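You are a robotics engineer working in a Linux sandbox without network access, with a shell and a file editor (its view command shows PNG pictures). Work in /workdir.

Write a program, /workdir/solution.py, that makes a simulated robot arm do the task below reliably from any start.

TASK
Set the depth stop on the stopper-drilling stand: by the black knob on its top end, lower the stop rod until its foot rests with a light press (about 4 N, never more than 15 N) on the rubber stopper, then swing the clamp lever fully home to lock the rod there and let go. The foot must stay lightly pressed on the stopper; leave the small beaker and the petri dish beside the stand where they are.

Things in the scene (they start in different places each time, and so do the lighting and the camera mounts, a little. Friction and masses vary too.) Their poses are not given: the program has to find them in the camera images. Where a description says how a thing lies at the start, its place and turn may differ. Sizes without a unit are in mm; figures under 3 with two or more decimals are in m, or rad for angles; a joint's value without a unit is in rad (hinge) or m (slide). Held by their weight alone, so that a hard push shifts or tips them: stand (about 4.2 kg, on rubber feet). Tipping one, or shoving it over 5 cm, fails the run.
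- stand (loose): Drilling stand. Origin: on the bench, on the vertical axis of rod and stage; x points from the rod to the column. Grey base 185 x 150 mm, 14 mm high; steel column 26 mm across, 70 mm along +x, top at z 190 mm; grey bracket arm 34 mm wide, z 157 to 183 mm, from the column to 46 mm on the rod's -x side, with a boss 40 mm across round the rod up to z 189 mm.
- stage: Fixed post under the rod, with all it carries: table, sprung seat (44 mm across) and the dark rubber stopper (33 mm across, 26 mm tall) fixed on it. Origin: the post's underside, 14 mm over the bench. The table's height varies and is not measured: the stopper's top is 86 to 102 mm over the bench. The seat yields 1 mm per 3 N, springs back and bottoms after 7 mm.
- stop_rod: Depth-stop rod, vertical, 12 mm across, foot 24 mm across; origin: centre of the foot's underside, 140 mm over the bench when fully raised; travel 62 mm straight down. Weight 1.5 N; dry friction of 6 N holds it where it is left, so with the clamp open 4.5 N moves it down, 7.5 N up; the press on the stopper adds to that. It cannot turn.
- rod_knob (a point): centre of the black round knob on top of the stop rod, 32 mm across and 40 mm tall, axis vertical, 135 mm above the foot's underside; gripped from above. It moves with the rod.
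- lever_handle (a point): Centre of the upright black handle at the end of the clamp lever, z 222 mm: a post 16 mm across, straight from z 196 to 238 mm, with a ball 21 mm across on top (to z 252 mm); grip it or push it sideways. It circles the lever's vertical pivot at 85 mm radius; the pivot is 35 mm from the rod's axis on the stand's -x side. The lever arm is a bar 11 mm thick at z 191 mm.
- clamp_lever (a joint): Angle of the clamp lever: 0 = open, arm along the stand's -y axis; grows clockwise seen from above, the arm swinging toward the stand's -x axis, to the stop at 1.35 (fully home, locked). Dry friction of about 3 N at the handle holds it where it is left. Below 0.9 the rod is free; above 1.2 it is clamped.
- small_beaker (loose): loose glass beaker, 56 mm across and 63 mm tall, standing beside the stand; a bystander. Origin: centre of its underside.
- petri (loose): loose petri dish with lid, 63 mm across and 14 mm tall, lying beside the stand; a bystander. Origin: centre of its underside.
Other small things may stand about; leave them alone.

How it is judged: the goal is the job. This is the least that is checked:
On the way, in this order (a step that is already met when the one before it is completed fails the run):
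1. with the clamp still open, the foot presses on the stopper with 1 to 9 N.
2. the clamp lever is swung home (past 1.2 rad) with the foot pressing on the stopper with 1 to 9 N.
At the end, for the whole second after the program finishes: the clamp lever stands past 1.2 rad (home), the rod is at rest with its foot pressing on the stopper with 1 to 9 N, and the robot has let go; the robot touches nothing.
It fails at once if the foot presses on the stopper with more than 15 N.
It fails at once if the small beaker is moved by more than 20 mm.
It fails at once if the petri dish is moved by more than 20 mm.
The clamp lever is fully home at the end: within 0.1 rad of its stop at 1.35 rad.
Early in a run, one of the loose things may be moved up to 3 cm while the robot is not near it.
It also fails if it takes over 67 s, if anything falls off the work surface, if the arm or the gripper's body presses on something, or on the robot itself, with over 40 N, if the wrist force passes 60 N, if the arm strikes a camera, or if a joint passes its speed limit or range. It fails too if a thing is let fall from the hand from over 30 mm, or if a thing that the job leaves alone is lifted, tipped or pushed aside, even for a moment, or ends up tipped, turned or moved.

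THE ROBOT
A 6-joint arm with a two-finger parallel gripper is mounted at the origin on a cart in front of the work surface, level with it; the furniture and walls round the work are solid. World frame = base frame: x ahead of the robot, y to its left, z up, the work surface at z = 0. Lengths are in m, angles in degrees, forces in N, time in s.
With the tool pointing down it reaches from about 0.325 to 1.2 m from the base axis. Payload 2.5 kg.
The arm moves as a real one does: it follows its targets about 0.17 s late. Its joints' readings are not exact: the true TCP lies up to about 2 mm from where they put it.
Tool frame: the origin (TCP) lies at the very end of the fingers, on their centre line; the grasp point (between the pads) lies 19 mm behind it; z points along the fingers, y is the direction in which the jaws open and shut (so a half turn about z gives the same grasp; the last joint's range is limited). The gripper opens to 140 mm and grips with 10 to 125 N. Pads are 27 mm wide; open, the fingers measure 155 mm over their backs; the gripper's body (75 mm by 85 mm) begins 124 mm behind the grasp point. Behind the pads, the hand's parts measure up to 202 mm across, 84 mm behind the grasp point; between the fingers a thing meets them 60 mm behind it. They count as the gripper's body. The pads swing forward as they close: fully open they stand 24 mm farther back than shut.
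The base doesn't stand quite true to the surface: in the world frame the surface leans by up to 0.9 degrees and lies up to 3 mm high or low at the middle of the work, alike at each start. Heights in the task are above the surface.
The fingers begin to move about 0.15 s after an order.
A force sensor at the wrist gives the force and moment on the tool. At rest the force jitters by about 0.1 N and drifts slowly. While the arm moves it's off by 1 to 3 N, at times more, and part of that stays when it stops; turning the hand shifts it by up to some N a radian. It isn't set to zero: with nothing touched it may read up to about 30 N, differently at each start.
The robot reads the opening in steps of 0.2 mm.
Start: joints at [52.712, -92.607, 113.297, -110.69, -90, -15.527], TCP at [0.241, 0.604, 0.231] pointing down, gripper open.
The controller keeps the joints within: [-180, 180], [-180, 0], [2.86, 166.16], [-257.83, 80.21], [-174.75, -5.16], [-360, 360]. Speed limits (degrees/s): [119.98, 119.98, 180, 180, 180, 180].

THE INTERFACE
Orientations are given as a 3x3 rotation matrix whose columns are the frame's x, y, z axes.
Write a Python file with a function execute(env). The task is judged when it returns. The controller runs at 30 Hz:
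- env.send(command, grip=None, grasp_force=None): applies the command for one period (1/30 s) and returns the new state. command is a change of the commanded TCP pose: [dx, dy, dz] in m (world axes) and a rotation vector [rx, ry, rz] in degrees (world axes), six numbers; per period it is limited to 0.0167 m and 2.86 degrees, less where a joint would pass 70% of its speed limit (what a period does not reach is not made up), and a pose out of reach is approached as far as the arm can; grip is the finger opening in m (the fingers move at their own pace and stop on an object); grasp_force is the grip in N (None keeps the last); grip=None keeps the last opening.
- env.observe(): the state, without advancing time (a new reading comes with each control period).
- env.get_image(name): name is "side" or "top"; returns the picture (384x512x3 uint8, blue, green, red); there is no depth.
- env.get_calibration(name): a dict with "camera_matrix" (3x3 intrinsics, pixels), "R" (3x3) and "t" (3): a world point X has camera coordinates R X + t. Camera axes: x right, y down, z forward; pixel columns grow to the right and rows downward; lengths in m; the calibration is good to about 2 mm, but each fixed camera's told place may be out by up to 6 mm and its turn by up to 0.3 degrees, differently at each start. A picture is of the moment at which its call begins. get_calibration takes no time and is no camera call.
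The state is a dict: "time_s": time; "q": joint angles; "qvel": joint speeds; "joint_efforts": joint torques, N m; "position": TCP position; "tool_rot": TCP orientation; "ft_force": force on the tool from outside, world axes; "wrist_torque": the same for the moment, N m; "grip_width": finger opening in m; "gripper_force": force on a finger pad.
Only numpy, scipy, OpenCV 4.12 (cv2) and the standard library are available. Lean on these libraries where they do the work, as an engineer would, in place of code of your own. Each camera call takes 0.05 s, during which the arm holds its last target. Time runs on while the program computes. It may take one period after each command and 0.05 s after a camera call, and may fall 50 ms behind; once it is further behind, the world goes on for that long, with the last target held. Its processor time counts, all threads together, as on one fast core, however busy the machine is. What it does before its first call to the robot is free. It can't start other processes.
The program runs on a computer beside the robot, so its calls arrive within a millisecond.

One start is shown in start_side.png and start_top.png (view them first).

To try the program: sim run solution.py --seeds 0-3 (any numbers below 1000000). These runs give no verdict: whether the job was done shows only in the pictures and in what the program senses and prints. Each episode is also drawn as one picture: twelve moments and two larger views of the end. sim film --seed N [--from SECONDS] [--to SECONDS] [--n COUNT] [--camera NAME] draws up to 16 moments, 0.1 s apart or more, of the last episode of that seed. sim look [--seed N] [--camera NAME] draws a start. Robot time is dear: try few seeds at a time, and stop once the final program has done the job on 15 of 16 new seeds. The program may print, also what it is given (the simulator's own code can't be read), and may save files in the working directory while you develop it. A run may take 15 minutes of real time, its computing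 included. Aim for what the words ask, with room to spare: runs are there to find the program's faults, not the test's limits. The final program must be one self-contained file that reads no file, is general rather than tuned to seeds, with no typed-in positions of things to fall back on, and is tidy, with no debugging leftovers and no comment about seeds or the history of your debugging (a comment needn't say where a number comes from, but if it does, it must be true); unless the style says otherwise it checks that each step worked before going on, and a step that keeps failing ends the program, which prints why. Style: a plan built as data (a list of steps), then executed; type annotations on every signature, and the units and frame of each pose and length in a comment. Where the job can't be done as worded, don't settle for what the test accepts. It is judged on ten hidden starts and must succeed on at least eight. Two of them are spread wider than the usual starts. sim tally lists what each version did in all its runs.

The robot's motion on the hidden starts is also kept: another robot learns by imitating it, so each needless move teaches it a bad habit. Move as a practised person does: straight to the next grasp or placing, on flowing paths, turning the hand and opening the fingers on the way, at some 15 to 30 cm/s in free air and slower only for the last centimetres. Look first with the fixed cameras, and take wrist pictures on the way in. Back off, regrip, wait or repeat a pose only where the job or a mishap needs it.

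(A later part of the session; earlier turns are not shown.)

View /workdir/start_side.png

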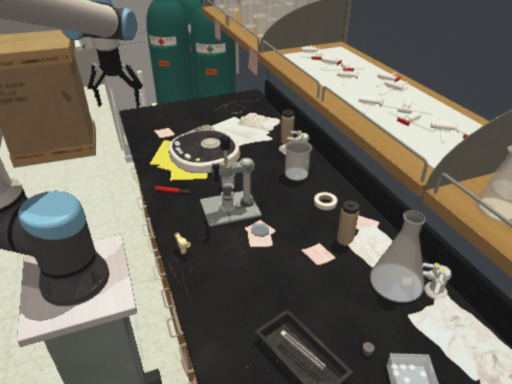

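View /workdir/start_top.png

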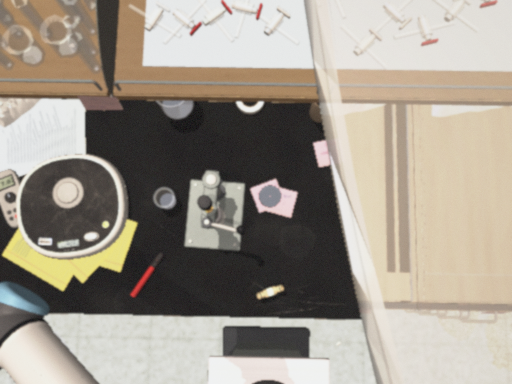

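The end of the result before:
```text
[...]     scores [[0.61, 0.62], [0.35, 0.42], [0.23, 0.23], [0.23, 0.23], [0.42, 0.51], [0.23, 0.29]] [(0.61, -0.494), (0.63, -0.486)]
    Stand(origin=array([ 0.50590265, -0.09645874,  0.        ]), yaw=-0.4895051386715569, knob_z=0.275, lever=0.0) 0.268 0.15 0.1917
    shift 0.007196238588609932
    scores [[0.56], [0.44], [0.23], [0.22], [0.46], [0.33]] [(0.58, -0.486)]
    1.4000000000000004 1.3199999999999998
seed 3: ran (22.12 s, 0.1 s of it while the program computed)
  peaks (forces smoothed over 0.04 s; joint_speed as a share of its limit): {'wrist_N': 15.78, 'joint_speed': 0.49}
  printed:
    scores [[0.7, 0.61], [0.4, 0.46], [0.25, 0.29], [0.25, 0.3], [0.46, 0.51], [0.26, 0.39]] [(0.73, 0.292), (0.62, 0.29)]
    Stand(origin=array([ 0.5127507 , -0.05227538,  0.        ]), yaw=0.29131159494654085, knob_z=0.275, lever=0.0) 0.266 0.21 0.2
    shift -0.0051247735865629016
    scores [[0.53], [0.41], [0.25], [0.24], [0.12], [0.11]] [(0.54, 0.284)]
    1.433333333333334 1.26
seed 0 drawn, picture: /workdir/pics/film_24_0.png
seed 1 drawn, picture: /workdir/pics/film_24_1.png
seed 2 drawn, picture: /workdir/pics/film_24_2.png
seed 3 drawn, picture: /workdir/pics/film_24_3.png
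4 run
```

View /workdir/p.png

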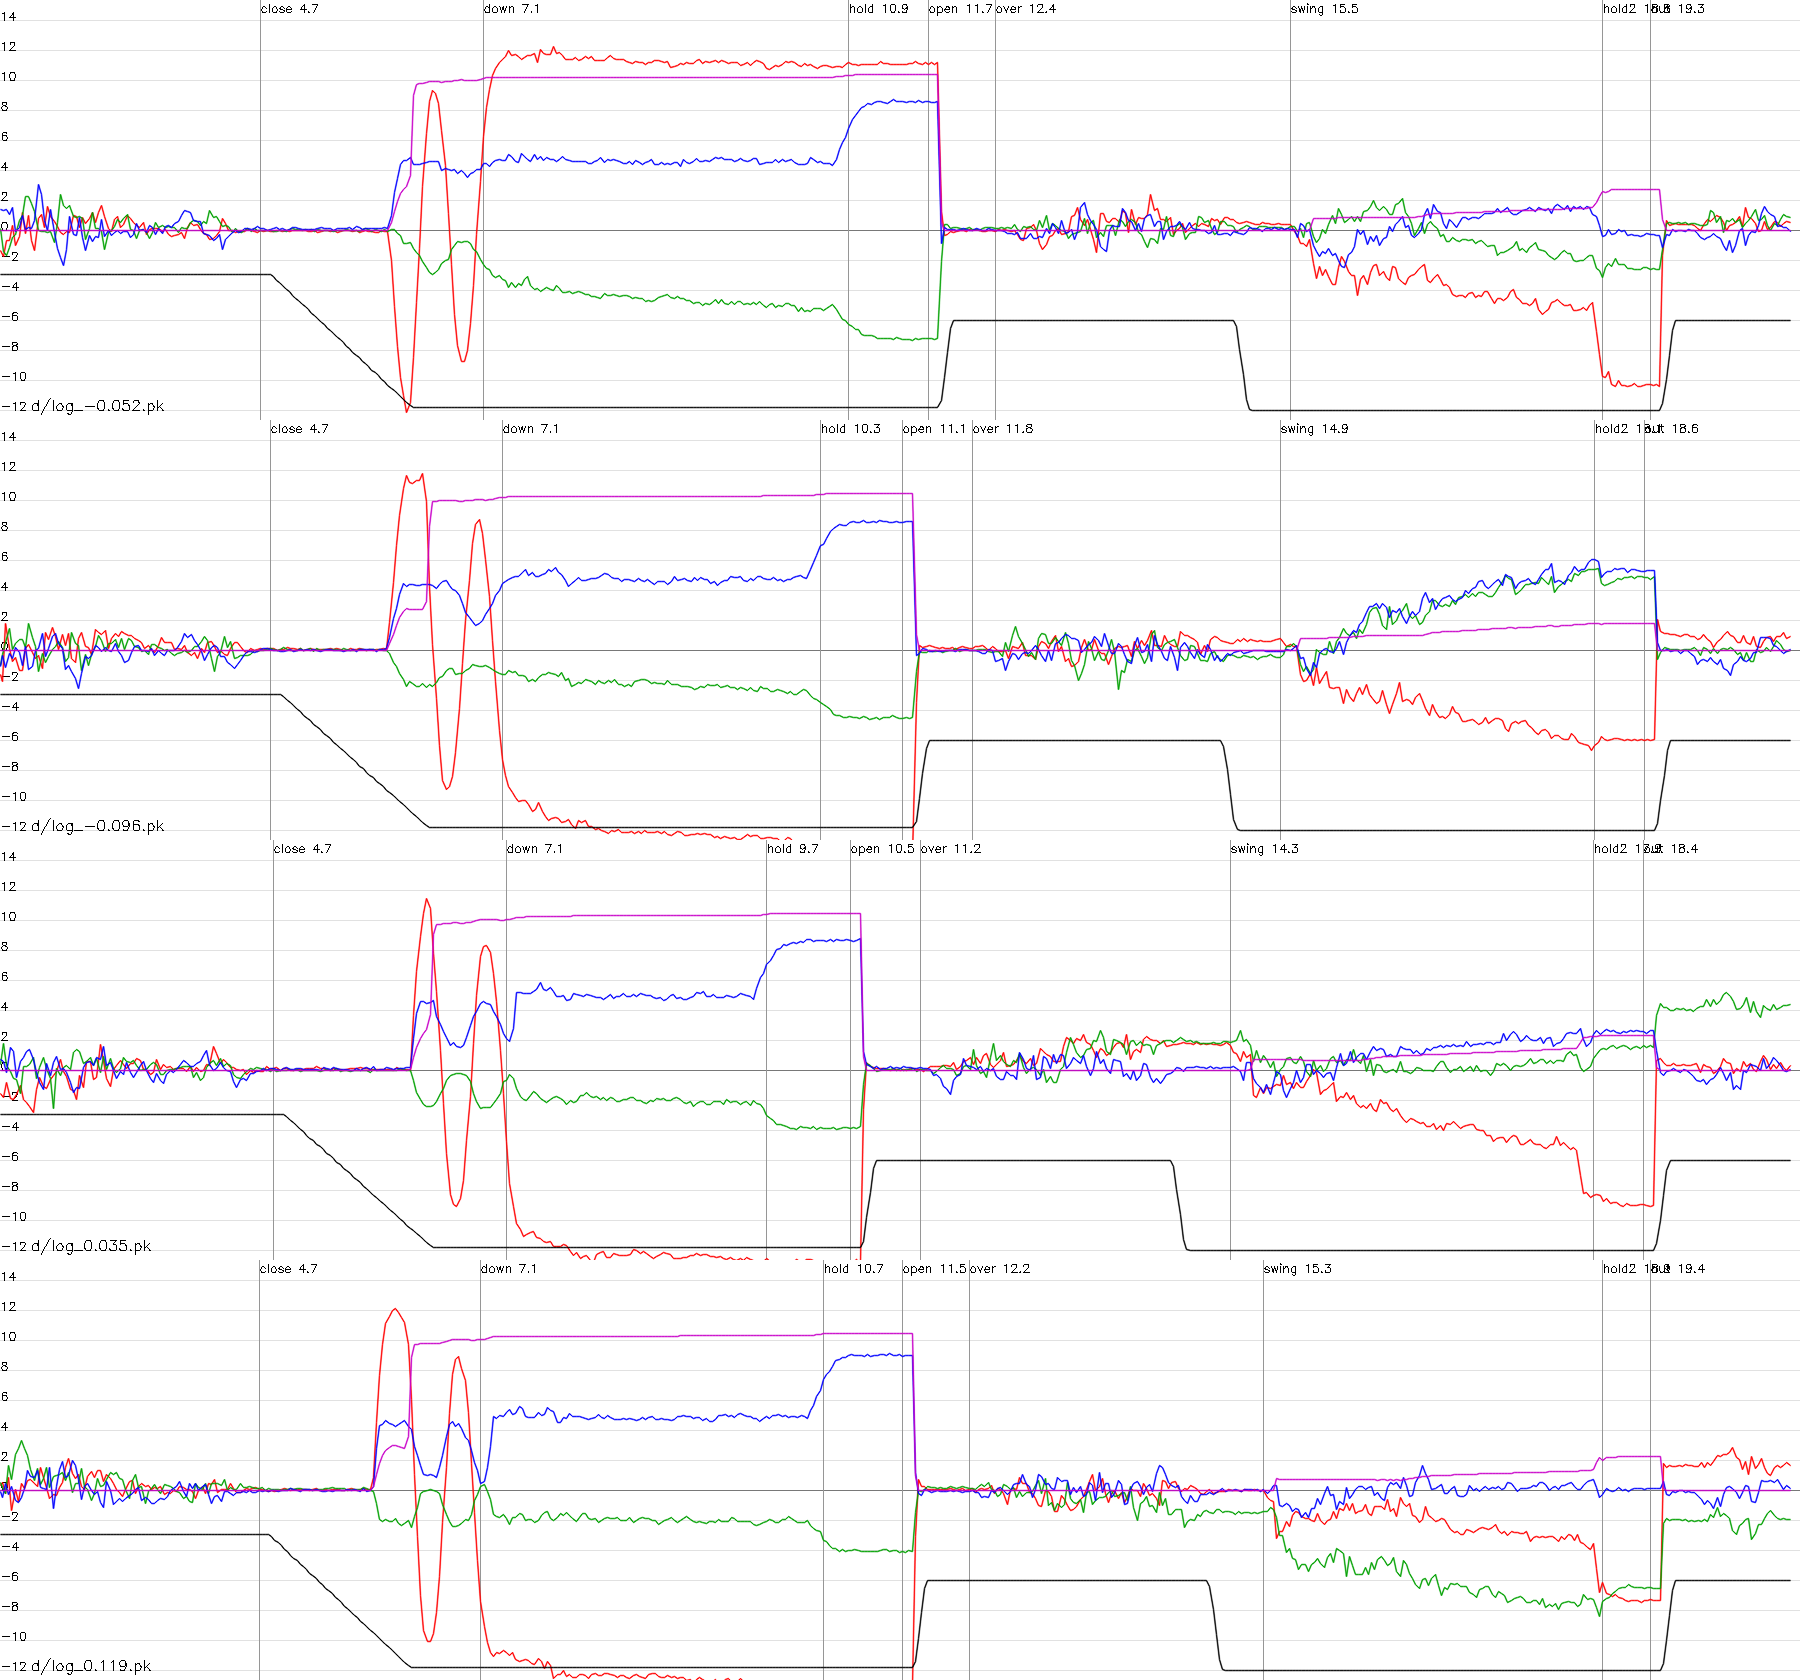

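```bash
cd /workdir; cat > dump.py <<'E'
import pickle,sys,numpy as np
L=pickle.load(open(sys.argv[1],'rb'));a,b=map(float,sys.argv[2:4]);k=int(sys.argv[4]) if len(sys.argv)>4 else 1
i0=[i for i,l in enumerate(L) if l[0][:4] in('clos','grip')][0];f0=L[i0+2][4]['ft_force']
S=[l for l in L if a<=l[4]['time_s']<=b];p0=S[0][4]['position'];y=S[0][2];R=np.array([[np.cos(y),np.sin(y),0],[-np.sin(y),np.cos(y),0],[0,0,1]])
np.set_printoptions(suppress=True,precision=2,floatmode='fixed')
for l in S[::k]:
    s=l[4];print(l[0][:6],'%.2f'%s['time_s'],R@(l[1]-p0)*1e3,R@(s['position']-p0)*1e3,R@(s['ft_force']-f0),l[3] and round(l[3]*1e3,1),'%.1f %.2f'%(s['grip_width']*1e3,s['gripper_force']))
E
python3 dump.py d/log_0.119.pk 5.8 7.2; python3 dump.py d/log_0.119.pk 10.4 11.2;python3 dump.py d/log_0.119.pk 15.2 18.6 3; python3 dump.py d/log_0.119.pk 18.6 19.3;python3 dump.py d/log_-0.096.pk 17.6 18.3; python3 dump.py d/log_0.119.pk 0 0.7
python3 - <<'E'
import pickle,glob,numpy as np
for f in glob.glob('/workdir/d/log*'):
    L=pickle.load(open(f,'rb'))
    print(f,[(L[i][4]['tool_rot'].T@L[i][4]['ft_force']).round(1).tolist() for i in range(len(L)) if i in(0,len(L)-1) or (L[i][0]!=L[i-1][0] and L[i][0] in('close','swing'))])
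E
```

View /workdir/pics/film_24_1.png

```text
close 5.83 [0.01 0.00 0.01] [0.00 0.00 0.00] [0.12 0.14 0.08] 41.0 45.3 0.00
close 5.86 [0.01 0.00 0.01] [ 0.01 -0.00  0.02] [ 0.01  0.07 -0.08] 40.0 44.4 0.00
close 5.89 [0.01 0.00 0.01] [ 0.01 -0.00  0.02] [ 0.01 -0.02 -0.06] 39.0 43.3 0.00
close 5.92 [0.01 0.00 0.01] [0.02 0.00 0.01] [ 0.86 -0.12  0.26] 38.0 42.4 0.48
close 5.96 [0.05 0.00 0.01] [0.10 0.04 0.04] [ 4.51 -0.90  2.76] 37.0 41.4 2.11
close 5.99 [0.57 0.00 0.01] [0.23 0.08 0.11] [ 7.66 -1.94  4.30] 36.0 40.5 3.52
close 6.03 [1.24 0.00 0.01] [0.43 0.09 0.14] [ 9.73 -2.09  4.34] 35.0 39.6 4.65
close 6.06 [1.90 0.00 0.01] [0.68 0.11 0.18] [11.07 -1.99  4.62] 34.0 38.5 5.28
close 6.09 [2.57 0.00 0.01] [0.99 0.11 0.19] [11.54 -2.10  4.45] 33.0 37.6 5.68
close 6.12 [3.24 0.00 0.01] [1.37 0.13 0.18] [11.96 -2.10  4.34] 32.0 36.6 5.87
close 6.16 [3.90 0.00 0.01] [1.84 0.13 0.18] [12.08 -1.92  4.23] 31.0 35.5 5.91
close 6.19 [4.57 0.00 0.01] [2.38 0.13 0.19] [11.81 -2.25  4.35] 30.0 34.6 5.83
close 6.22 [5.24 0.00 0.01] [2.94 0.12 0.18] [11.48 -2.35  4.51] 29.0 33.7 5.68
close 6.26 [5.90 0.00 0.01] [3.50 0.12 0.16] [11.14 -2.24  4.63] 28.0 32.5 5.48
close 6.29 [6.57 0.00 0.01] [4.08 0.14 0.18] [ 9.67 -2.06  4.22] 27.0 31.6 7.13
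close 6.33 [7.24 0.00 0.01] [4.58 0.11 0.19] [ 6.05 -2.50  4.02] 26.0 30.9 17.61
close 6.36 [7.90 0.00 0.01] [5.00 0.11 0.24] [ 1.05 -1.77  2.93] 25.0 30.7 19.39
close 6.39 [7.97 0.00 0.01] [5.38 0.11 0.23] [-3.07 -1.19  2.27] 24.0 30.7 19.43
close 6.42 [7.61 0.00 0.01] [5.78 0.10 0.22] [-7.02 -0.22  1.65] 23.0 30.7 19.49
close 6.46 [6.95 0.00 0.01] [6.07 0.12 0.23] [-9.38 -0.12  1.06] 22.0 30.7 19.55
close 6.49 [6.28 0.00 0.01] [6.24 0.09 0.23] [-10.07  -0.05   0.95] 21.0 30.7 19.56
close 6.53 [5.61 0.00 0.01] [6.28 0.08 0.26] [-10.08   0.05   1.02] 20.0 30.7 19.55
close 6.56 [4.95 0.00 0.01] [6.13 0.04 0.26] [-9.55 -0.02  0.99] 20.0 30.7 19.56
close 6.59 [4.28 0.00 0.01] [5.94 0.05 0.23] [-8.18 -0.09  0.84] 20.0 30.7 19.56
close 6.62 [3.61 0.00 0.01] [5.67 0.06 0.21] [-5.76 -0.22  1.53] 20.0 30.7 19.58
close 6.66 [2.95 0.00 0.01] [5.35 0.09 0.25] [-2.20 -0.98  2.31] 20.0 30.7 19.69
close 6.69 [2.71 0.00 0.01] [5.05 0.08 0.22] [ 1.48 -1.66  3.60] 20.0 30.7 19.83
close 6.72 [2.83 0.00 0.01] [4.71 0.08 0.20] [ 5.07 -2.12  4.36] 20.0 30.7 19.99
close 6.76 [3.43 0.00 0.01] [4.41 0.09 0.23] [ 7.71 -2.45  4.56] 20.0 30.7 20.10
close 6.79 [4.09 0.00 0.01] [4.21 0.06 0.18] [ 8.67 -2.43  4.23] 20.0 30.7 20.12
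close 6.83 [4.76 0.00 0.01] [4.11 0.13 0.22] [ 8.90 -2.37  4.41] 20.0 30.7 20.13
close 6.86 [5.43 0.00 0.01] [4.20 0.11 0.18] [ 8.13 -2.26  4.07] 20.0 30.7 20.11
close 6.89 [6.09 0.00 0.01] [4.39 0.11 0.19] [ 7.28 -1.97  3.49] 20.0 30.7 20.06
close 6.92 [6.76 0.00 0.01] [4.65 0.07 0.16] [ 5.19 -2.06  3.27] 20.0 30.7 20.04
close 6.96 [7.38 0.00 0.01] [4.96 0.10 0.16] [ 1.78 -1.63  2.65] 20.0 30.7 19.96
close 6.99 [7.54 0.00 0.01] [5.26 0.07 0.17] [-1.47 -0.72  1.83] 20.0 30.7 19.97
close 7.03 [7.40 0.00 0.01] [5.60 0.09 0.17] [-4.71 -0.31  1.33] 20.0 30.7 20.00
down 7.06 [ 7.40  0.00 -0.10] [5.83 0.09 0.20] [-7.45  0.24  0.47] None 30.7 20.04
down 7.09 [ 7.40  0.00 -0.41] [6.04 0.08 0.20] [-9.08  0.34  0.59] None 30.7 20.09
down 7.12 [ 7.40  0.00 -0.90] [6.20 0.08 0.16] [-10.14  -0.08   1.50] None 30.7 20.14
down 7.16 [ 7.40  0.00 -1.55] [6.30 0.09 0.14] [-10.80  -0.67   2.90] None 30.7 20.27
down 7.19 [ 7.40  0.00 -2.35] [6.35 0.17 0.10] [-11.07  -1.61   4.90] None 30.7 20.43
down 10.43 [ 0.97 -0.12 -1.40] [0.00 0.00 0.00] [-12.93  -2.17   4.94] None 30.7 20.57
down 10.46 [ 0.97 -0.12 -1.60] [-0.02  0.01 -0.17] [-13.02  -2.14   4.93] None 30.7 20.57
down 10.49 [ 0.97 -0.12 -1.80] [-0.04 -0.00 -0.37] [-12.95  -2.03   4.79] None 30.7 20.57
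down 10.53 [ 0.97 -0.12 -2.00] [-0.02  0.04 -0.54] [-12.89  -2.38   5.32] None 30.7 20.60
down 10.56 [ 0.97 -0.12 -2.20] [-0.01  0.01 -0.76] [-12.95  -2.58   5.66] None 30.7 20.66
down 10.59 [ 0.97 -0.12 -2.40] [-0.04  0.05 -0.93] [-13.15  -2.71   6.25] None 30.7 20.71
down 10.62 [ 0.97 -0.12 -2.60] [-0.03  0.08 -1.06] [-13.11  -2.77   6.60] None 30.7 20.76
hold 10.66 [ 0.97 -0.12 -2.60] [-0.03  0.05 -1.28] [-13.09  -3.36   7.36] None 30.7 20.80
hold 10.69 [ 0.97 -0.12 -2.60] [-0.05  0.10 -1.39] [-12.98  -3.43   7.69] None 30.7 20.84
hold 10.72 [ 0.97 -0.12 -2.60] [-0.08  0.09 -1.57] [-13.11  -3.68   7.92] None 30.7 20.87
hold 10.76 [ 0.97 -0.12 -2.60] [-0.05  0.12 -1.67] [-13.20  -3.92   8.24] None 30.7 20.89
hold 10.79 [ 0.97 -0.12 -2.60] [-0.08  0.10 -1.75] [-13.23  -3.92   8.61] None 30.7 20.90
hold 10.82 [ 0.97 -0.12 -2.60] [-0.09  0.11 -1.81] [-13.24  -4.09   8.70] None 30.7 20.91
hold 10.86 [ 0.97 -0.12 -2.60] [-0.08  0.13 -1.80] [-13.23  -4.00   8.84] None 30.7 20.91
hold 10.89 [ 0.97 -0.12 -2.60] [-0.07  0.12 -1.86] [-13.21  -4.07   8.85] None 30.7 20.92
hold 10.93 [ 0.97 -0.12 -2.60] [-0.08  0.12 -1.88] [-13.14  -4.01   8.93] None 30.7 20.92
hold 10.96 [ 0.97 -0.12 -2.60] [-0.10  0.13 -1.85] [-13.30  -4.05   9.01] None 30.7 20.92
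hold 10.99 [ 0.97 -0.12 -2.60] [-0.10  0.12 -1.88] [-13.15  -3.97   8.94] None 30.7 20.92
hold 11.03 [ 0.97 -0.12 -2.60] [-0.09  0.11 -1.91] [-13.22  -4.05   8.99] None 30.7 20.92
hold 11.06 [ 0.97 -0.12 -2.60] [-0.08  0.12 -1.89] [-13.16  -4.12   8.98] None 30.7 20.92
hold 11.09 [ 0.97 -0.12 -2.60] [-0.09  0.10 -1.89] [-13.10  -4.07   8.92] None 30.7 20.92
hold 11.12 [ 0.97 -0.12 -2.60] [-0.07  0.15 -1.87] [-13.20  -4.07   9.01] None 30.7 20.92
hold 11.16 [ 0.97 -0.12 -2.60] [-0.08  0.13 -1.91] [-13.21  -4.07   8.88] None 30.7 20.92
hold 11.19 [ 0.97 -0.12 -2.60] [-0.08  0.14 -1.90] [-13.22  -4.12   8.98] None 30.7 20.93
over 15.22 [-0.01  0.02 -0.00] [0.00 0.00 0.00] [-0.01 -1.55  0.00] None 30.0 0.00
swing 15.32 [ 3.96 -0.08 -0.00] [ 0.07  0.02 -0.00] [-0.55 -1.44 -0.23] None 30.0 0.00
swing 15.43 [ 9.89 -0.56 -0.00] [ 2.22 -0.01  0.04] [-3.40 -1.43  0.27] None 30.0 1.55
swing 15.53 [15.77 -1.46 -0.00] [ 6.65 -0.39  0.06] [-2.84 -3.68 -0.91] None 30.0 1.43
swing 15.62 [21.57 -2.77 -0.00] [12.10 -1.16  0.04] [-2.56 -4.10 -1.25] None 30.0 1.36
swing 15.72 [27.27 -4.48 -0.00] [17.78 -2.21  0.11] [-3.42 -4.10 -1.53] None 30.0 1.36
swing 15.82 [32.83 -6.58 -0.00] [23.46 -3.63  0.12] [-3.84 -3.66 -1.21] None 30.0 1.38
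swing 15.93 [38.24 -9.07 -0.00] [29.08 -5.48  0.17] [-4.38 -3.57 -0.25] None 30.0 1.35
swing 16.02 [ 43.45 -11.93  -0.00] [34.52 -7.69  0.19] [-3.69 -3.40 -0.33] None 30.0 1.37
swing 16.12 [ 48.45 -15.15  -0.00] [ 39.84 -10.30   0.21] [-3.57 -2.70 -0.98] None 30.0 1.35
swing 16.23 [ 53.22 -18.71  -0.00] [ 44.93 -13.29   0.23] [-3.85 -3.33 -0.31] None 30.0 1.36
swing 16.32 [ 57.72 -22.60  -0.00] [ 49.83 -16.59   0.25] [-4.87 -3.21  0.23] None 30.0 1.34
swing 16.43 [ 61.95 -26.79  -0.00] [ 54.48 -20.23   0.26] [-4.69 -2.04  0.23] None 30.0 1.36
swing 16.52 [ 65.86 -31.26  -0.00] [ 58.84 -24.22   0.29] [-4.17 -1.95 -0.54] None 30.0 1.35
swing 16.62 [ 69.46 -36.00  -0.00] [ 62.95 -28.48   0.29] [-4.86 -1.63  0.53] None 30.0 1.35
swing 16.73 [ 72.72 -40.98  -0.00] [ 66.72 -33.02   0.31] [-5.17 -2.58  0.10] None 30.0 1.32
swing 16.82 [ 75.62 -46.18  -0.00] [ 70.16 -37.82   0.34] [-5.35 -1.77 -0.42] None 30.0 1.52
swing 16.93 [ 77.48 -50.06  -0.00] [ 73.23 -42.85   0.39] [-6.88 -0.72  0.99] None 30.0 1.70
swing 17.02 [ 77.90 -50.99  -0.00] [ 75.60 -47.19   0.41] [-6.52 -1.01  0.68] None 30.0 1.84
swing 17.12 [ 78.30 -51.92  -0.00] [ 76.79 -49.52   0.42] [-6.65 -0.62  0.21] None 30.0 1.94
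swing 17.23 [ 78.69 -52.87  -0.00] [ 77.42 -50.92   0.43] [-6.98 -0.40 -0.21] None 30.0 1.98
swing 17.32 [ 79.07 -53.81  -0.00] [ 77.93 -51.97   0.37] [-6.84  0.29 -0.36] None 30.0 2.04
swing 17.43 [ 79.44 -54.76  -0.00] [ 78.32 -52.97   0.43] [-6.96  0.20 -0.30] None 30.0 2.06
swing 17.52 [ 79.80 -55.72  -0.00] [ 78.68 -53.92   0.45] [-7.64  0.06  0.11] None 30.0 2.09
swing 17.62 [ 80.14 -56.68  -0.00] [ 79.05 -54.87   0.45] [-6.91  0.29  0.26] None 30.0 2.17
swing 17.73 [ 80.48 -57.64  -0.00] [ 79.40 -55.80   0.45] [-7.52 -0.16  0.10] None 30.0 2.20
swing 17.82 [ 80.80 -58.61  -0.00] [ 79.73 -56.76   0.46] [-7.54  0.43  0.11] None 30.0 2.24
swing 17.93 [ 81.11 -59.58  -0.00] [ 80.06 -57.70   0.47] [-7.73  0.54  0.18] None 30.0 2.27
swing 18.02 [ 81.41 -60.56  -0.00] [ 80.37 -58.67   0.46] [-7.78  0.68  0.07] None 30.0 2.31
swing 18.12 [ 81.69 -61.54  -0.00] [ 80.63 -59.65   0.52] [-7.92  0.99  0.30] None 30.0 2.35
swing 18.23 [ 81.97 -62.52  -0.00] [ 80.94 -60.62   0.49] [-7.80  1.11  0.49] None 30.0 2.38
swing 18.32 [ 82.23 -63.50  -0.00] [ 81.18 -61.57   0.53] [-8.30  1.05  0.18] None 30.0 2.42
swing 18.43 [ 82.49 -64.49  -0.00] [ 81.46 -62.56   0.53] [-8.13  1.20  0.33] None 30.0 2.46
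swing 18.52 [ 82.73 -65.48  -0.00] [ 81.72 -63.54   0.52] [-8.02  1.25  0.52] None 30.0 2.50
swing 18.62 [ 2.13  0.56 -0.56] [0.00 0.00 0.00] [-3.50 -7.63  0.06] None 30.0 2.54
swing 18.66 [ 2.47  0.56 -0.56] [ 0.33  0.01 -0.01] [-3.63 -6.98  0.33] None 30.0 2.64
swing 18.69 [ 2.81  0.56 -0.56] [ 0.66  0.07 -0.06] [-3.92 -7.28  0.60] None 30.0 2.63
swing 18.73 [ 3.15  0.55 -0.56] [ 0.98  0.06 -0.01] [-4.07 -7.18  0.60] None 30.0 2.64
swing 18.76 [ 3.49  0.55 -0.56] [1.31 0.04 0.01] [-3.67 -7.27  0.68] None 30.0 2.68
swing 18.79 [ 3.83  0.54 -0.56] [ 1.59  0.05 -0.00] [-5.37 -7.73  0.17] None 30.0 3.64
swing 18.82 [ 4.17  0.53 -0.56] [1.90 0.01 0.05] [-7.05 -8.28 -0.51] None 30.0 4.28
hold2 18.86 [ 4.17  0.53 -0.56] [2.15 0.00 0.05] [-6.33 -7.31 -0.29] None 30.0 3.99
hold2 18.89 [ 4.17  0.53 -0.56] [2.48 0.02 0.07] [-7.10 -7.06  0.11] None 30.0 4.30
hold2 18.93 [ 4.17  0.53 -0.56] [2.75 0.04 0.03] [-7.11 -6.98 -0.04] None 30.0 4.35
hold2 18.96 [ 4.17  0.53 -0.56] [2.94 0.05 0.04] [-7.23 -6.74 -0.10] None 30.0 4.36
hold2 18.99 [ 4.17  0.53 -0.56] [3.09 0.05 0.05] [-7.13 -6.57 -0.06] None 30.0 4.39
hold2 19.02 [ 4.17  0.53 -0.56] [3.19 0.06 0.04] [-7.32 -6.41  0.20] None 30.0 4.41
hold2 19.06 [ 4.17  0.53 -0.56] [3.30 0.08 0.02] [-7.38 -6.34 -0.02] None 30.0 4.43
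hold2 19.09 [ 4.17  0.53 -0.56] [3.33 0.06 0.03] [-7.50 -6.34  0.03] None 30.0 4.43
hold2 19.12 [ 4.17  0.53 -0.56] [3.35 0.06 0.07] [-7.58 -6.15 -0.08] None 30.0 4.44
hold2 19.16 [ 4.17  0.53 -0.56] [3.36 0.05 0.06] [-7.55 -6.23  0.04] None 30.0 4.44
hold2 19.19 [ 4.17  0.53 -0.56] [3.41 0.05 0.06] [-7.50 -6.35  0.12] None 30.0 4.44
hold2 19.23 [ 4.17  0.53 -0.56] [3.40 0.06 0.08] [-7.55 -6.33  0.11] None 30.0 4.45
hold2 19.26 [ 4.17  0.53 -0.56] [3.41 0.07 0.03] [-7.65 -6.31  0.07] None 30.0 4.45
hold2 19.29 [ 4.17  0.53 -0.56] [3.42 0.06 0.05] [-7.49 -6.41  0.04] None 30.0 4.45
swing 17.62 [ 2.16  0.05 -0.34] [0.00 0.00 0.00] [-5.93  4.88  5.77] None 30.0 3.24
swing 17.66 [ 2.50  0.05 -0.34] [ 0.34  0.00 -0.01] [-5.66  3.83  4.48] None 30.0 3.12
swing 17.69 [ 2.84  0.05 -0.34] [ 0.69 -0.02  0.00] [-5.64  4.26  4.62] None 30.0 3.18
swing 17.73 [ 3.18  0.05 -0.34] [ 1.04 -0.01 -0.01] [-5.83  4.43  4.58] None 30.0 3.22
swing 17.76 [ 3.52  0.04 -0.34] [1.36 0.01 0.00] [-5.92  4.65  4.39] None 30.0 3.25
swing 17.79 [ 3.86  0.04 -0.34] [ 1.71 -0.03  0.02] [-5.88  4.80  4.94] None 30.0 3.28
swing 17.82 [ 4.20  0.03 -0.34] [ 2.04 -0.02  0.01] [-5.47  4.68  5.16] None 30.0 3.31
swing 17.86 [ 4.54  0.02 -0.34] [2.38 0.01 0.00] [-5.61  5.23  5.54] None 30.0 3.34
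swing 17.89 [ 4.88  0.01 -0.34] [ 2.70  0.02 -0.03] [-6.02  5.15  5.25] None 30.0 3.37
swing 17.93 [ 5.22 -0.00 -0.34] [ 3.05 -0.01  0.01] [-6.04  5.47  5.35] None 30.0 3.41
swing 17.96 [ 5.56 -0.02 -0.34] [3.38 0.00 0.00] [-6.06  5.47  5.37] None 30.0 3.44
swing 17.99 [ 5.90 -0.03 -0.34] [ 3.74 -0.01  0.02] [-6.13  5.65  5.83] None 30.0 3.47
swing 18.02 [ 6.24 -0.05 -0.34] [ 4.06 -0.02 -0.00] [-6.42  5.68  6.03] None 30.0 3.50
hold2 18.06 [ 6.24 -0.05 -0.34] [ 4.39 -0.03  0.03] [-6.12  5.64  6.05] None 30.0 3.53
hold2 18.09 [ 6.24 -0.05 -0.34] [ 4.70 -0.03  0.02] [-5.87  5.70  5.90] None 30.0 3.56
hold2 18.12 [ 6.24 -0.05 -0.34] [ 4.99 -0.04  0.00] [-5.58  4.74  4.83] None 30.0 3.44
hold2 18.16 [ 6.24 -0.05 -0.34] [ 5.25 -0.05 -0.01] [-5.75  4.60  5.08] None 30.0 3.47
hold2 18.19 [ 6.24 -0.05 -0.34] [ 5.37 -0.07 -0.01] [-5.83  4.65  5.21] None 30.0 3.48
hold2 18.23 [ 6.24 -0.05 -0.34] [ 5.50 -0.08  0.01] [-5.77  4.80  5.25] None 30.0 3.49
hold2 18.26 [ 6.24 -0.05 -0.34] [ 5.57 -0.06 -0.02] [-5.64  4.86  5.45] None 30.0 3.49
hold2 18.29 [ 6.24 -0.05 -0.34] [ 5.61 -0.06 -0.00] [-5.68  5.03  5.37] None 30.0 3.49
go 0.23 [ 0.02 -0.01  0.11] [0.00 0.00 0.00] [ 1.83  0.42 -0.16] 75.0 139.9 0.00
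go 0.26 [ 0.02 -0.01  0.47] [ 0.00 -0.01 -0.00] [ 1.79  0.52 -0.18] 75.0 139.9 0.00
go 0.29 [ 0.02 -0.01  1.07] [ 0.02 -0.04  0.01] [ 1.88  0.46 -0.17] 75.0 139.9 0.00
go 0.33 [ 0.04 -0.02  1.89] [0.02 0.00 0.11] [ 1.81  0.53 -0.15] 75.0 139.9 0.00
go 0.36 [ 0.07 -0.05  2.93] [ 0.01 -0.04  0.29] [ 1.87  0.57 -0.50] 75.0 137.6 0.00
go 0.39 [ 0.13 -0.10  4.19] [ 0.02 -0.10  0.60] [ 1.75  0.44 -0.60] 75.0 130.1 0.00
go 0.42 [ 0.22 -0.18  5.66] [ 0.03 -0.09  1.13] [ 1.81  0.60 -0.49] 75.0 121.8 0.00
go 0.46 [ 0.36 -0.29  7.32] [ 0.07 -0.13  1.77] [ 1.63  0.53 -0.67] 75.0 113.6 0.00
go 0.49 [ 0.56 -0.46  9.17] [ 0.09 -0.16  2.69] [ 1.65  0.77 -0.36] 75.0 105.1 0.00
go 0.53 [ 0.82 -0.68 11.20] [ 0.16 -0.21  3.75] [ 1.39  1.11 -0.38] 75.0 96.9 0.00
go 0.56 [ 1.18 -0.98 13.40] [ 0.23 -0.29  5.05] [ 2.03  1.16 -0.14] 75.0 88.4 0.00
go 0.59 [ 1.63 -1.36 15.75] [ 0.37 -0.42  6.47] [ 1.72  0.89 -0.68] 75.0 80.2 0.00
go 0.62 [ 2.21 -1.84 18.26] [ 0.56 -0.55  8.18] [ 1.38  0.99 -0.67] 75.0 75.6 0.00
go 0.66 [ 2.91 -2.43 20.91] [ 0.82 -0.73 10.07] [ 1.82  0.72 -0.81] 75.0 75.1 0.00
go 0.69 [ 3.76 -3.14 23.69] [ 1.14 -0.99 12.07] [ 1.63  0.88 -1.08] 75.0 75.1 0.00
/workdir/d/log_0.035.pk [[8.5, 0.8, 12.7], [3.4, -6.8, 12.6], [-4.0, -3.4, 12.6], [-2.1, 4.4, 12.7]]
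/workdir/d/log_-0.096.pk [[-2.7, 0.7, 10.9], [0.2, 3.2, 10.7], [2.4, -0.3, 10.8], [-0.1, -2.2, 10.7]]
/workdir/d/log_-0.052.pk [[1.3, 3.3, -0.2], [3.5, -0.6, -0.2], [1.1, -3.0, -0.1], [-2.0, -1.5, -0.0]]
/workdir/d/log_0.119.pk [[-6.3, 3.7, 3.3], [1.3, 6.9, 3.2], [5.3, 1.6, 3.2], [1.0, -4.6, 3.1]]
```

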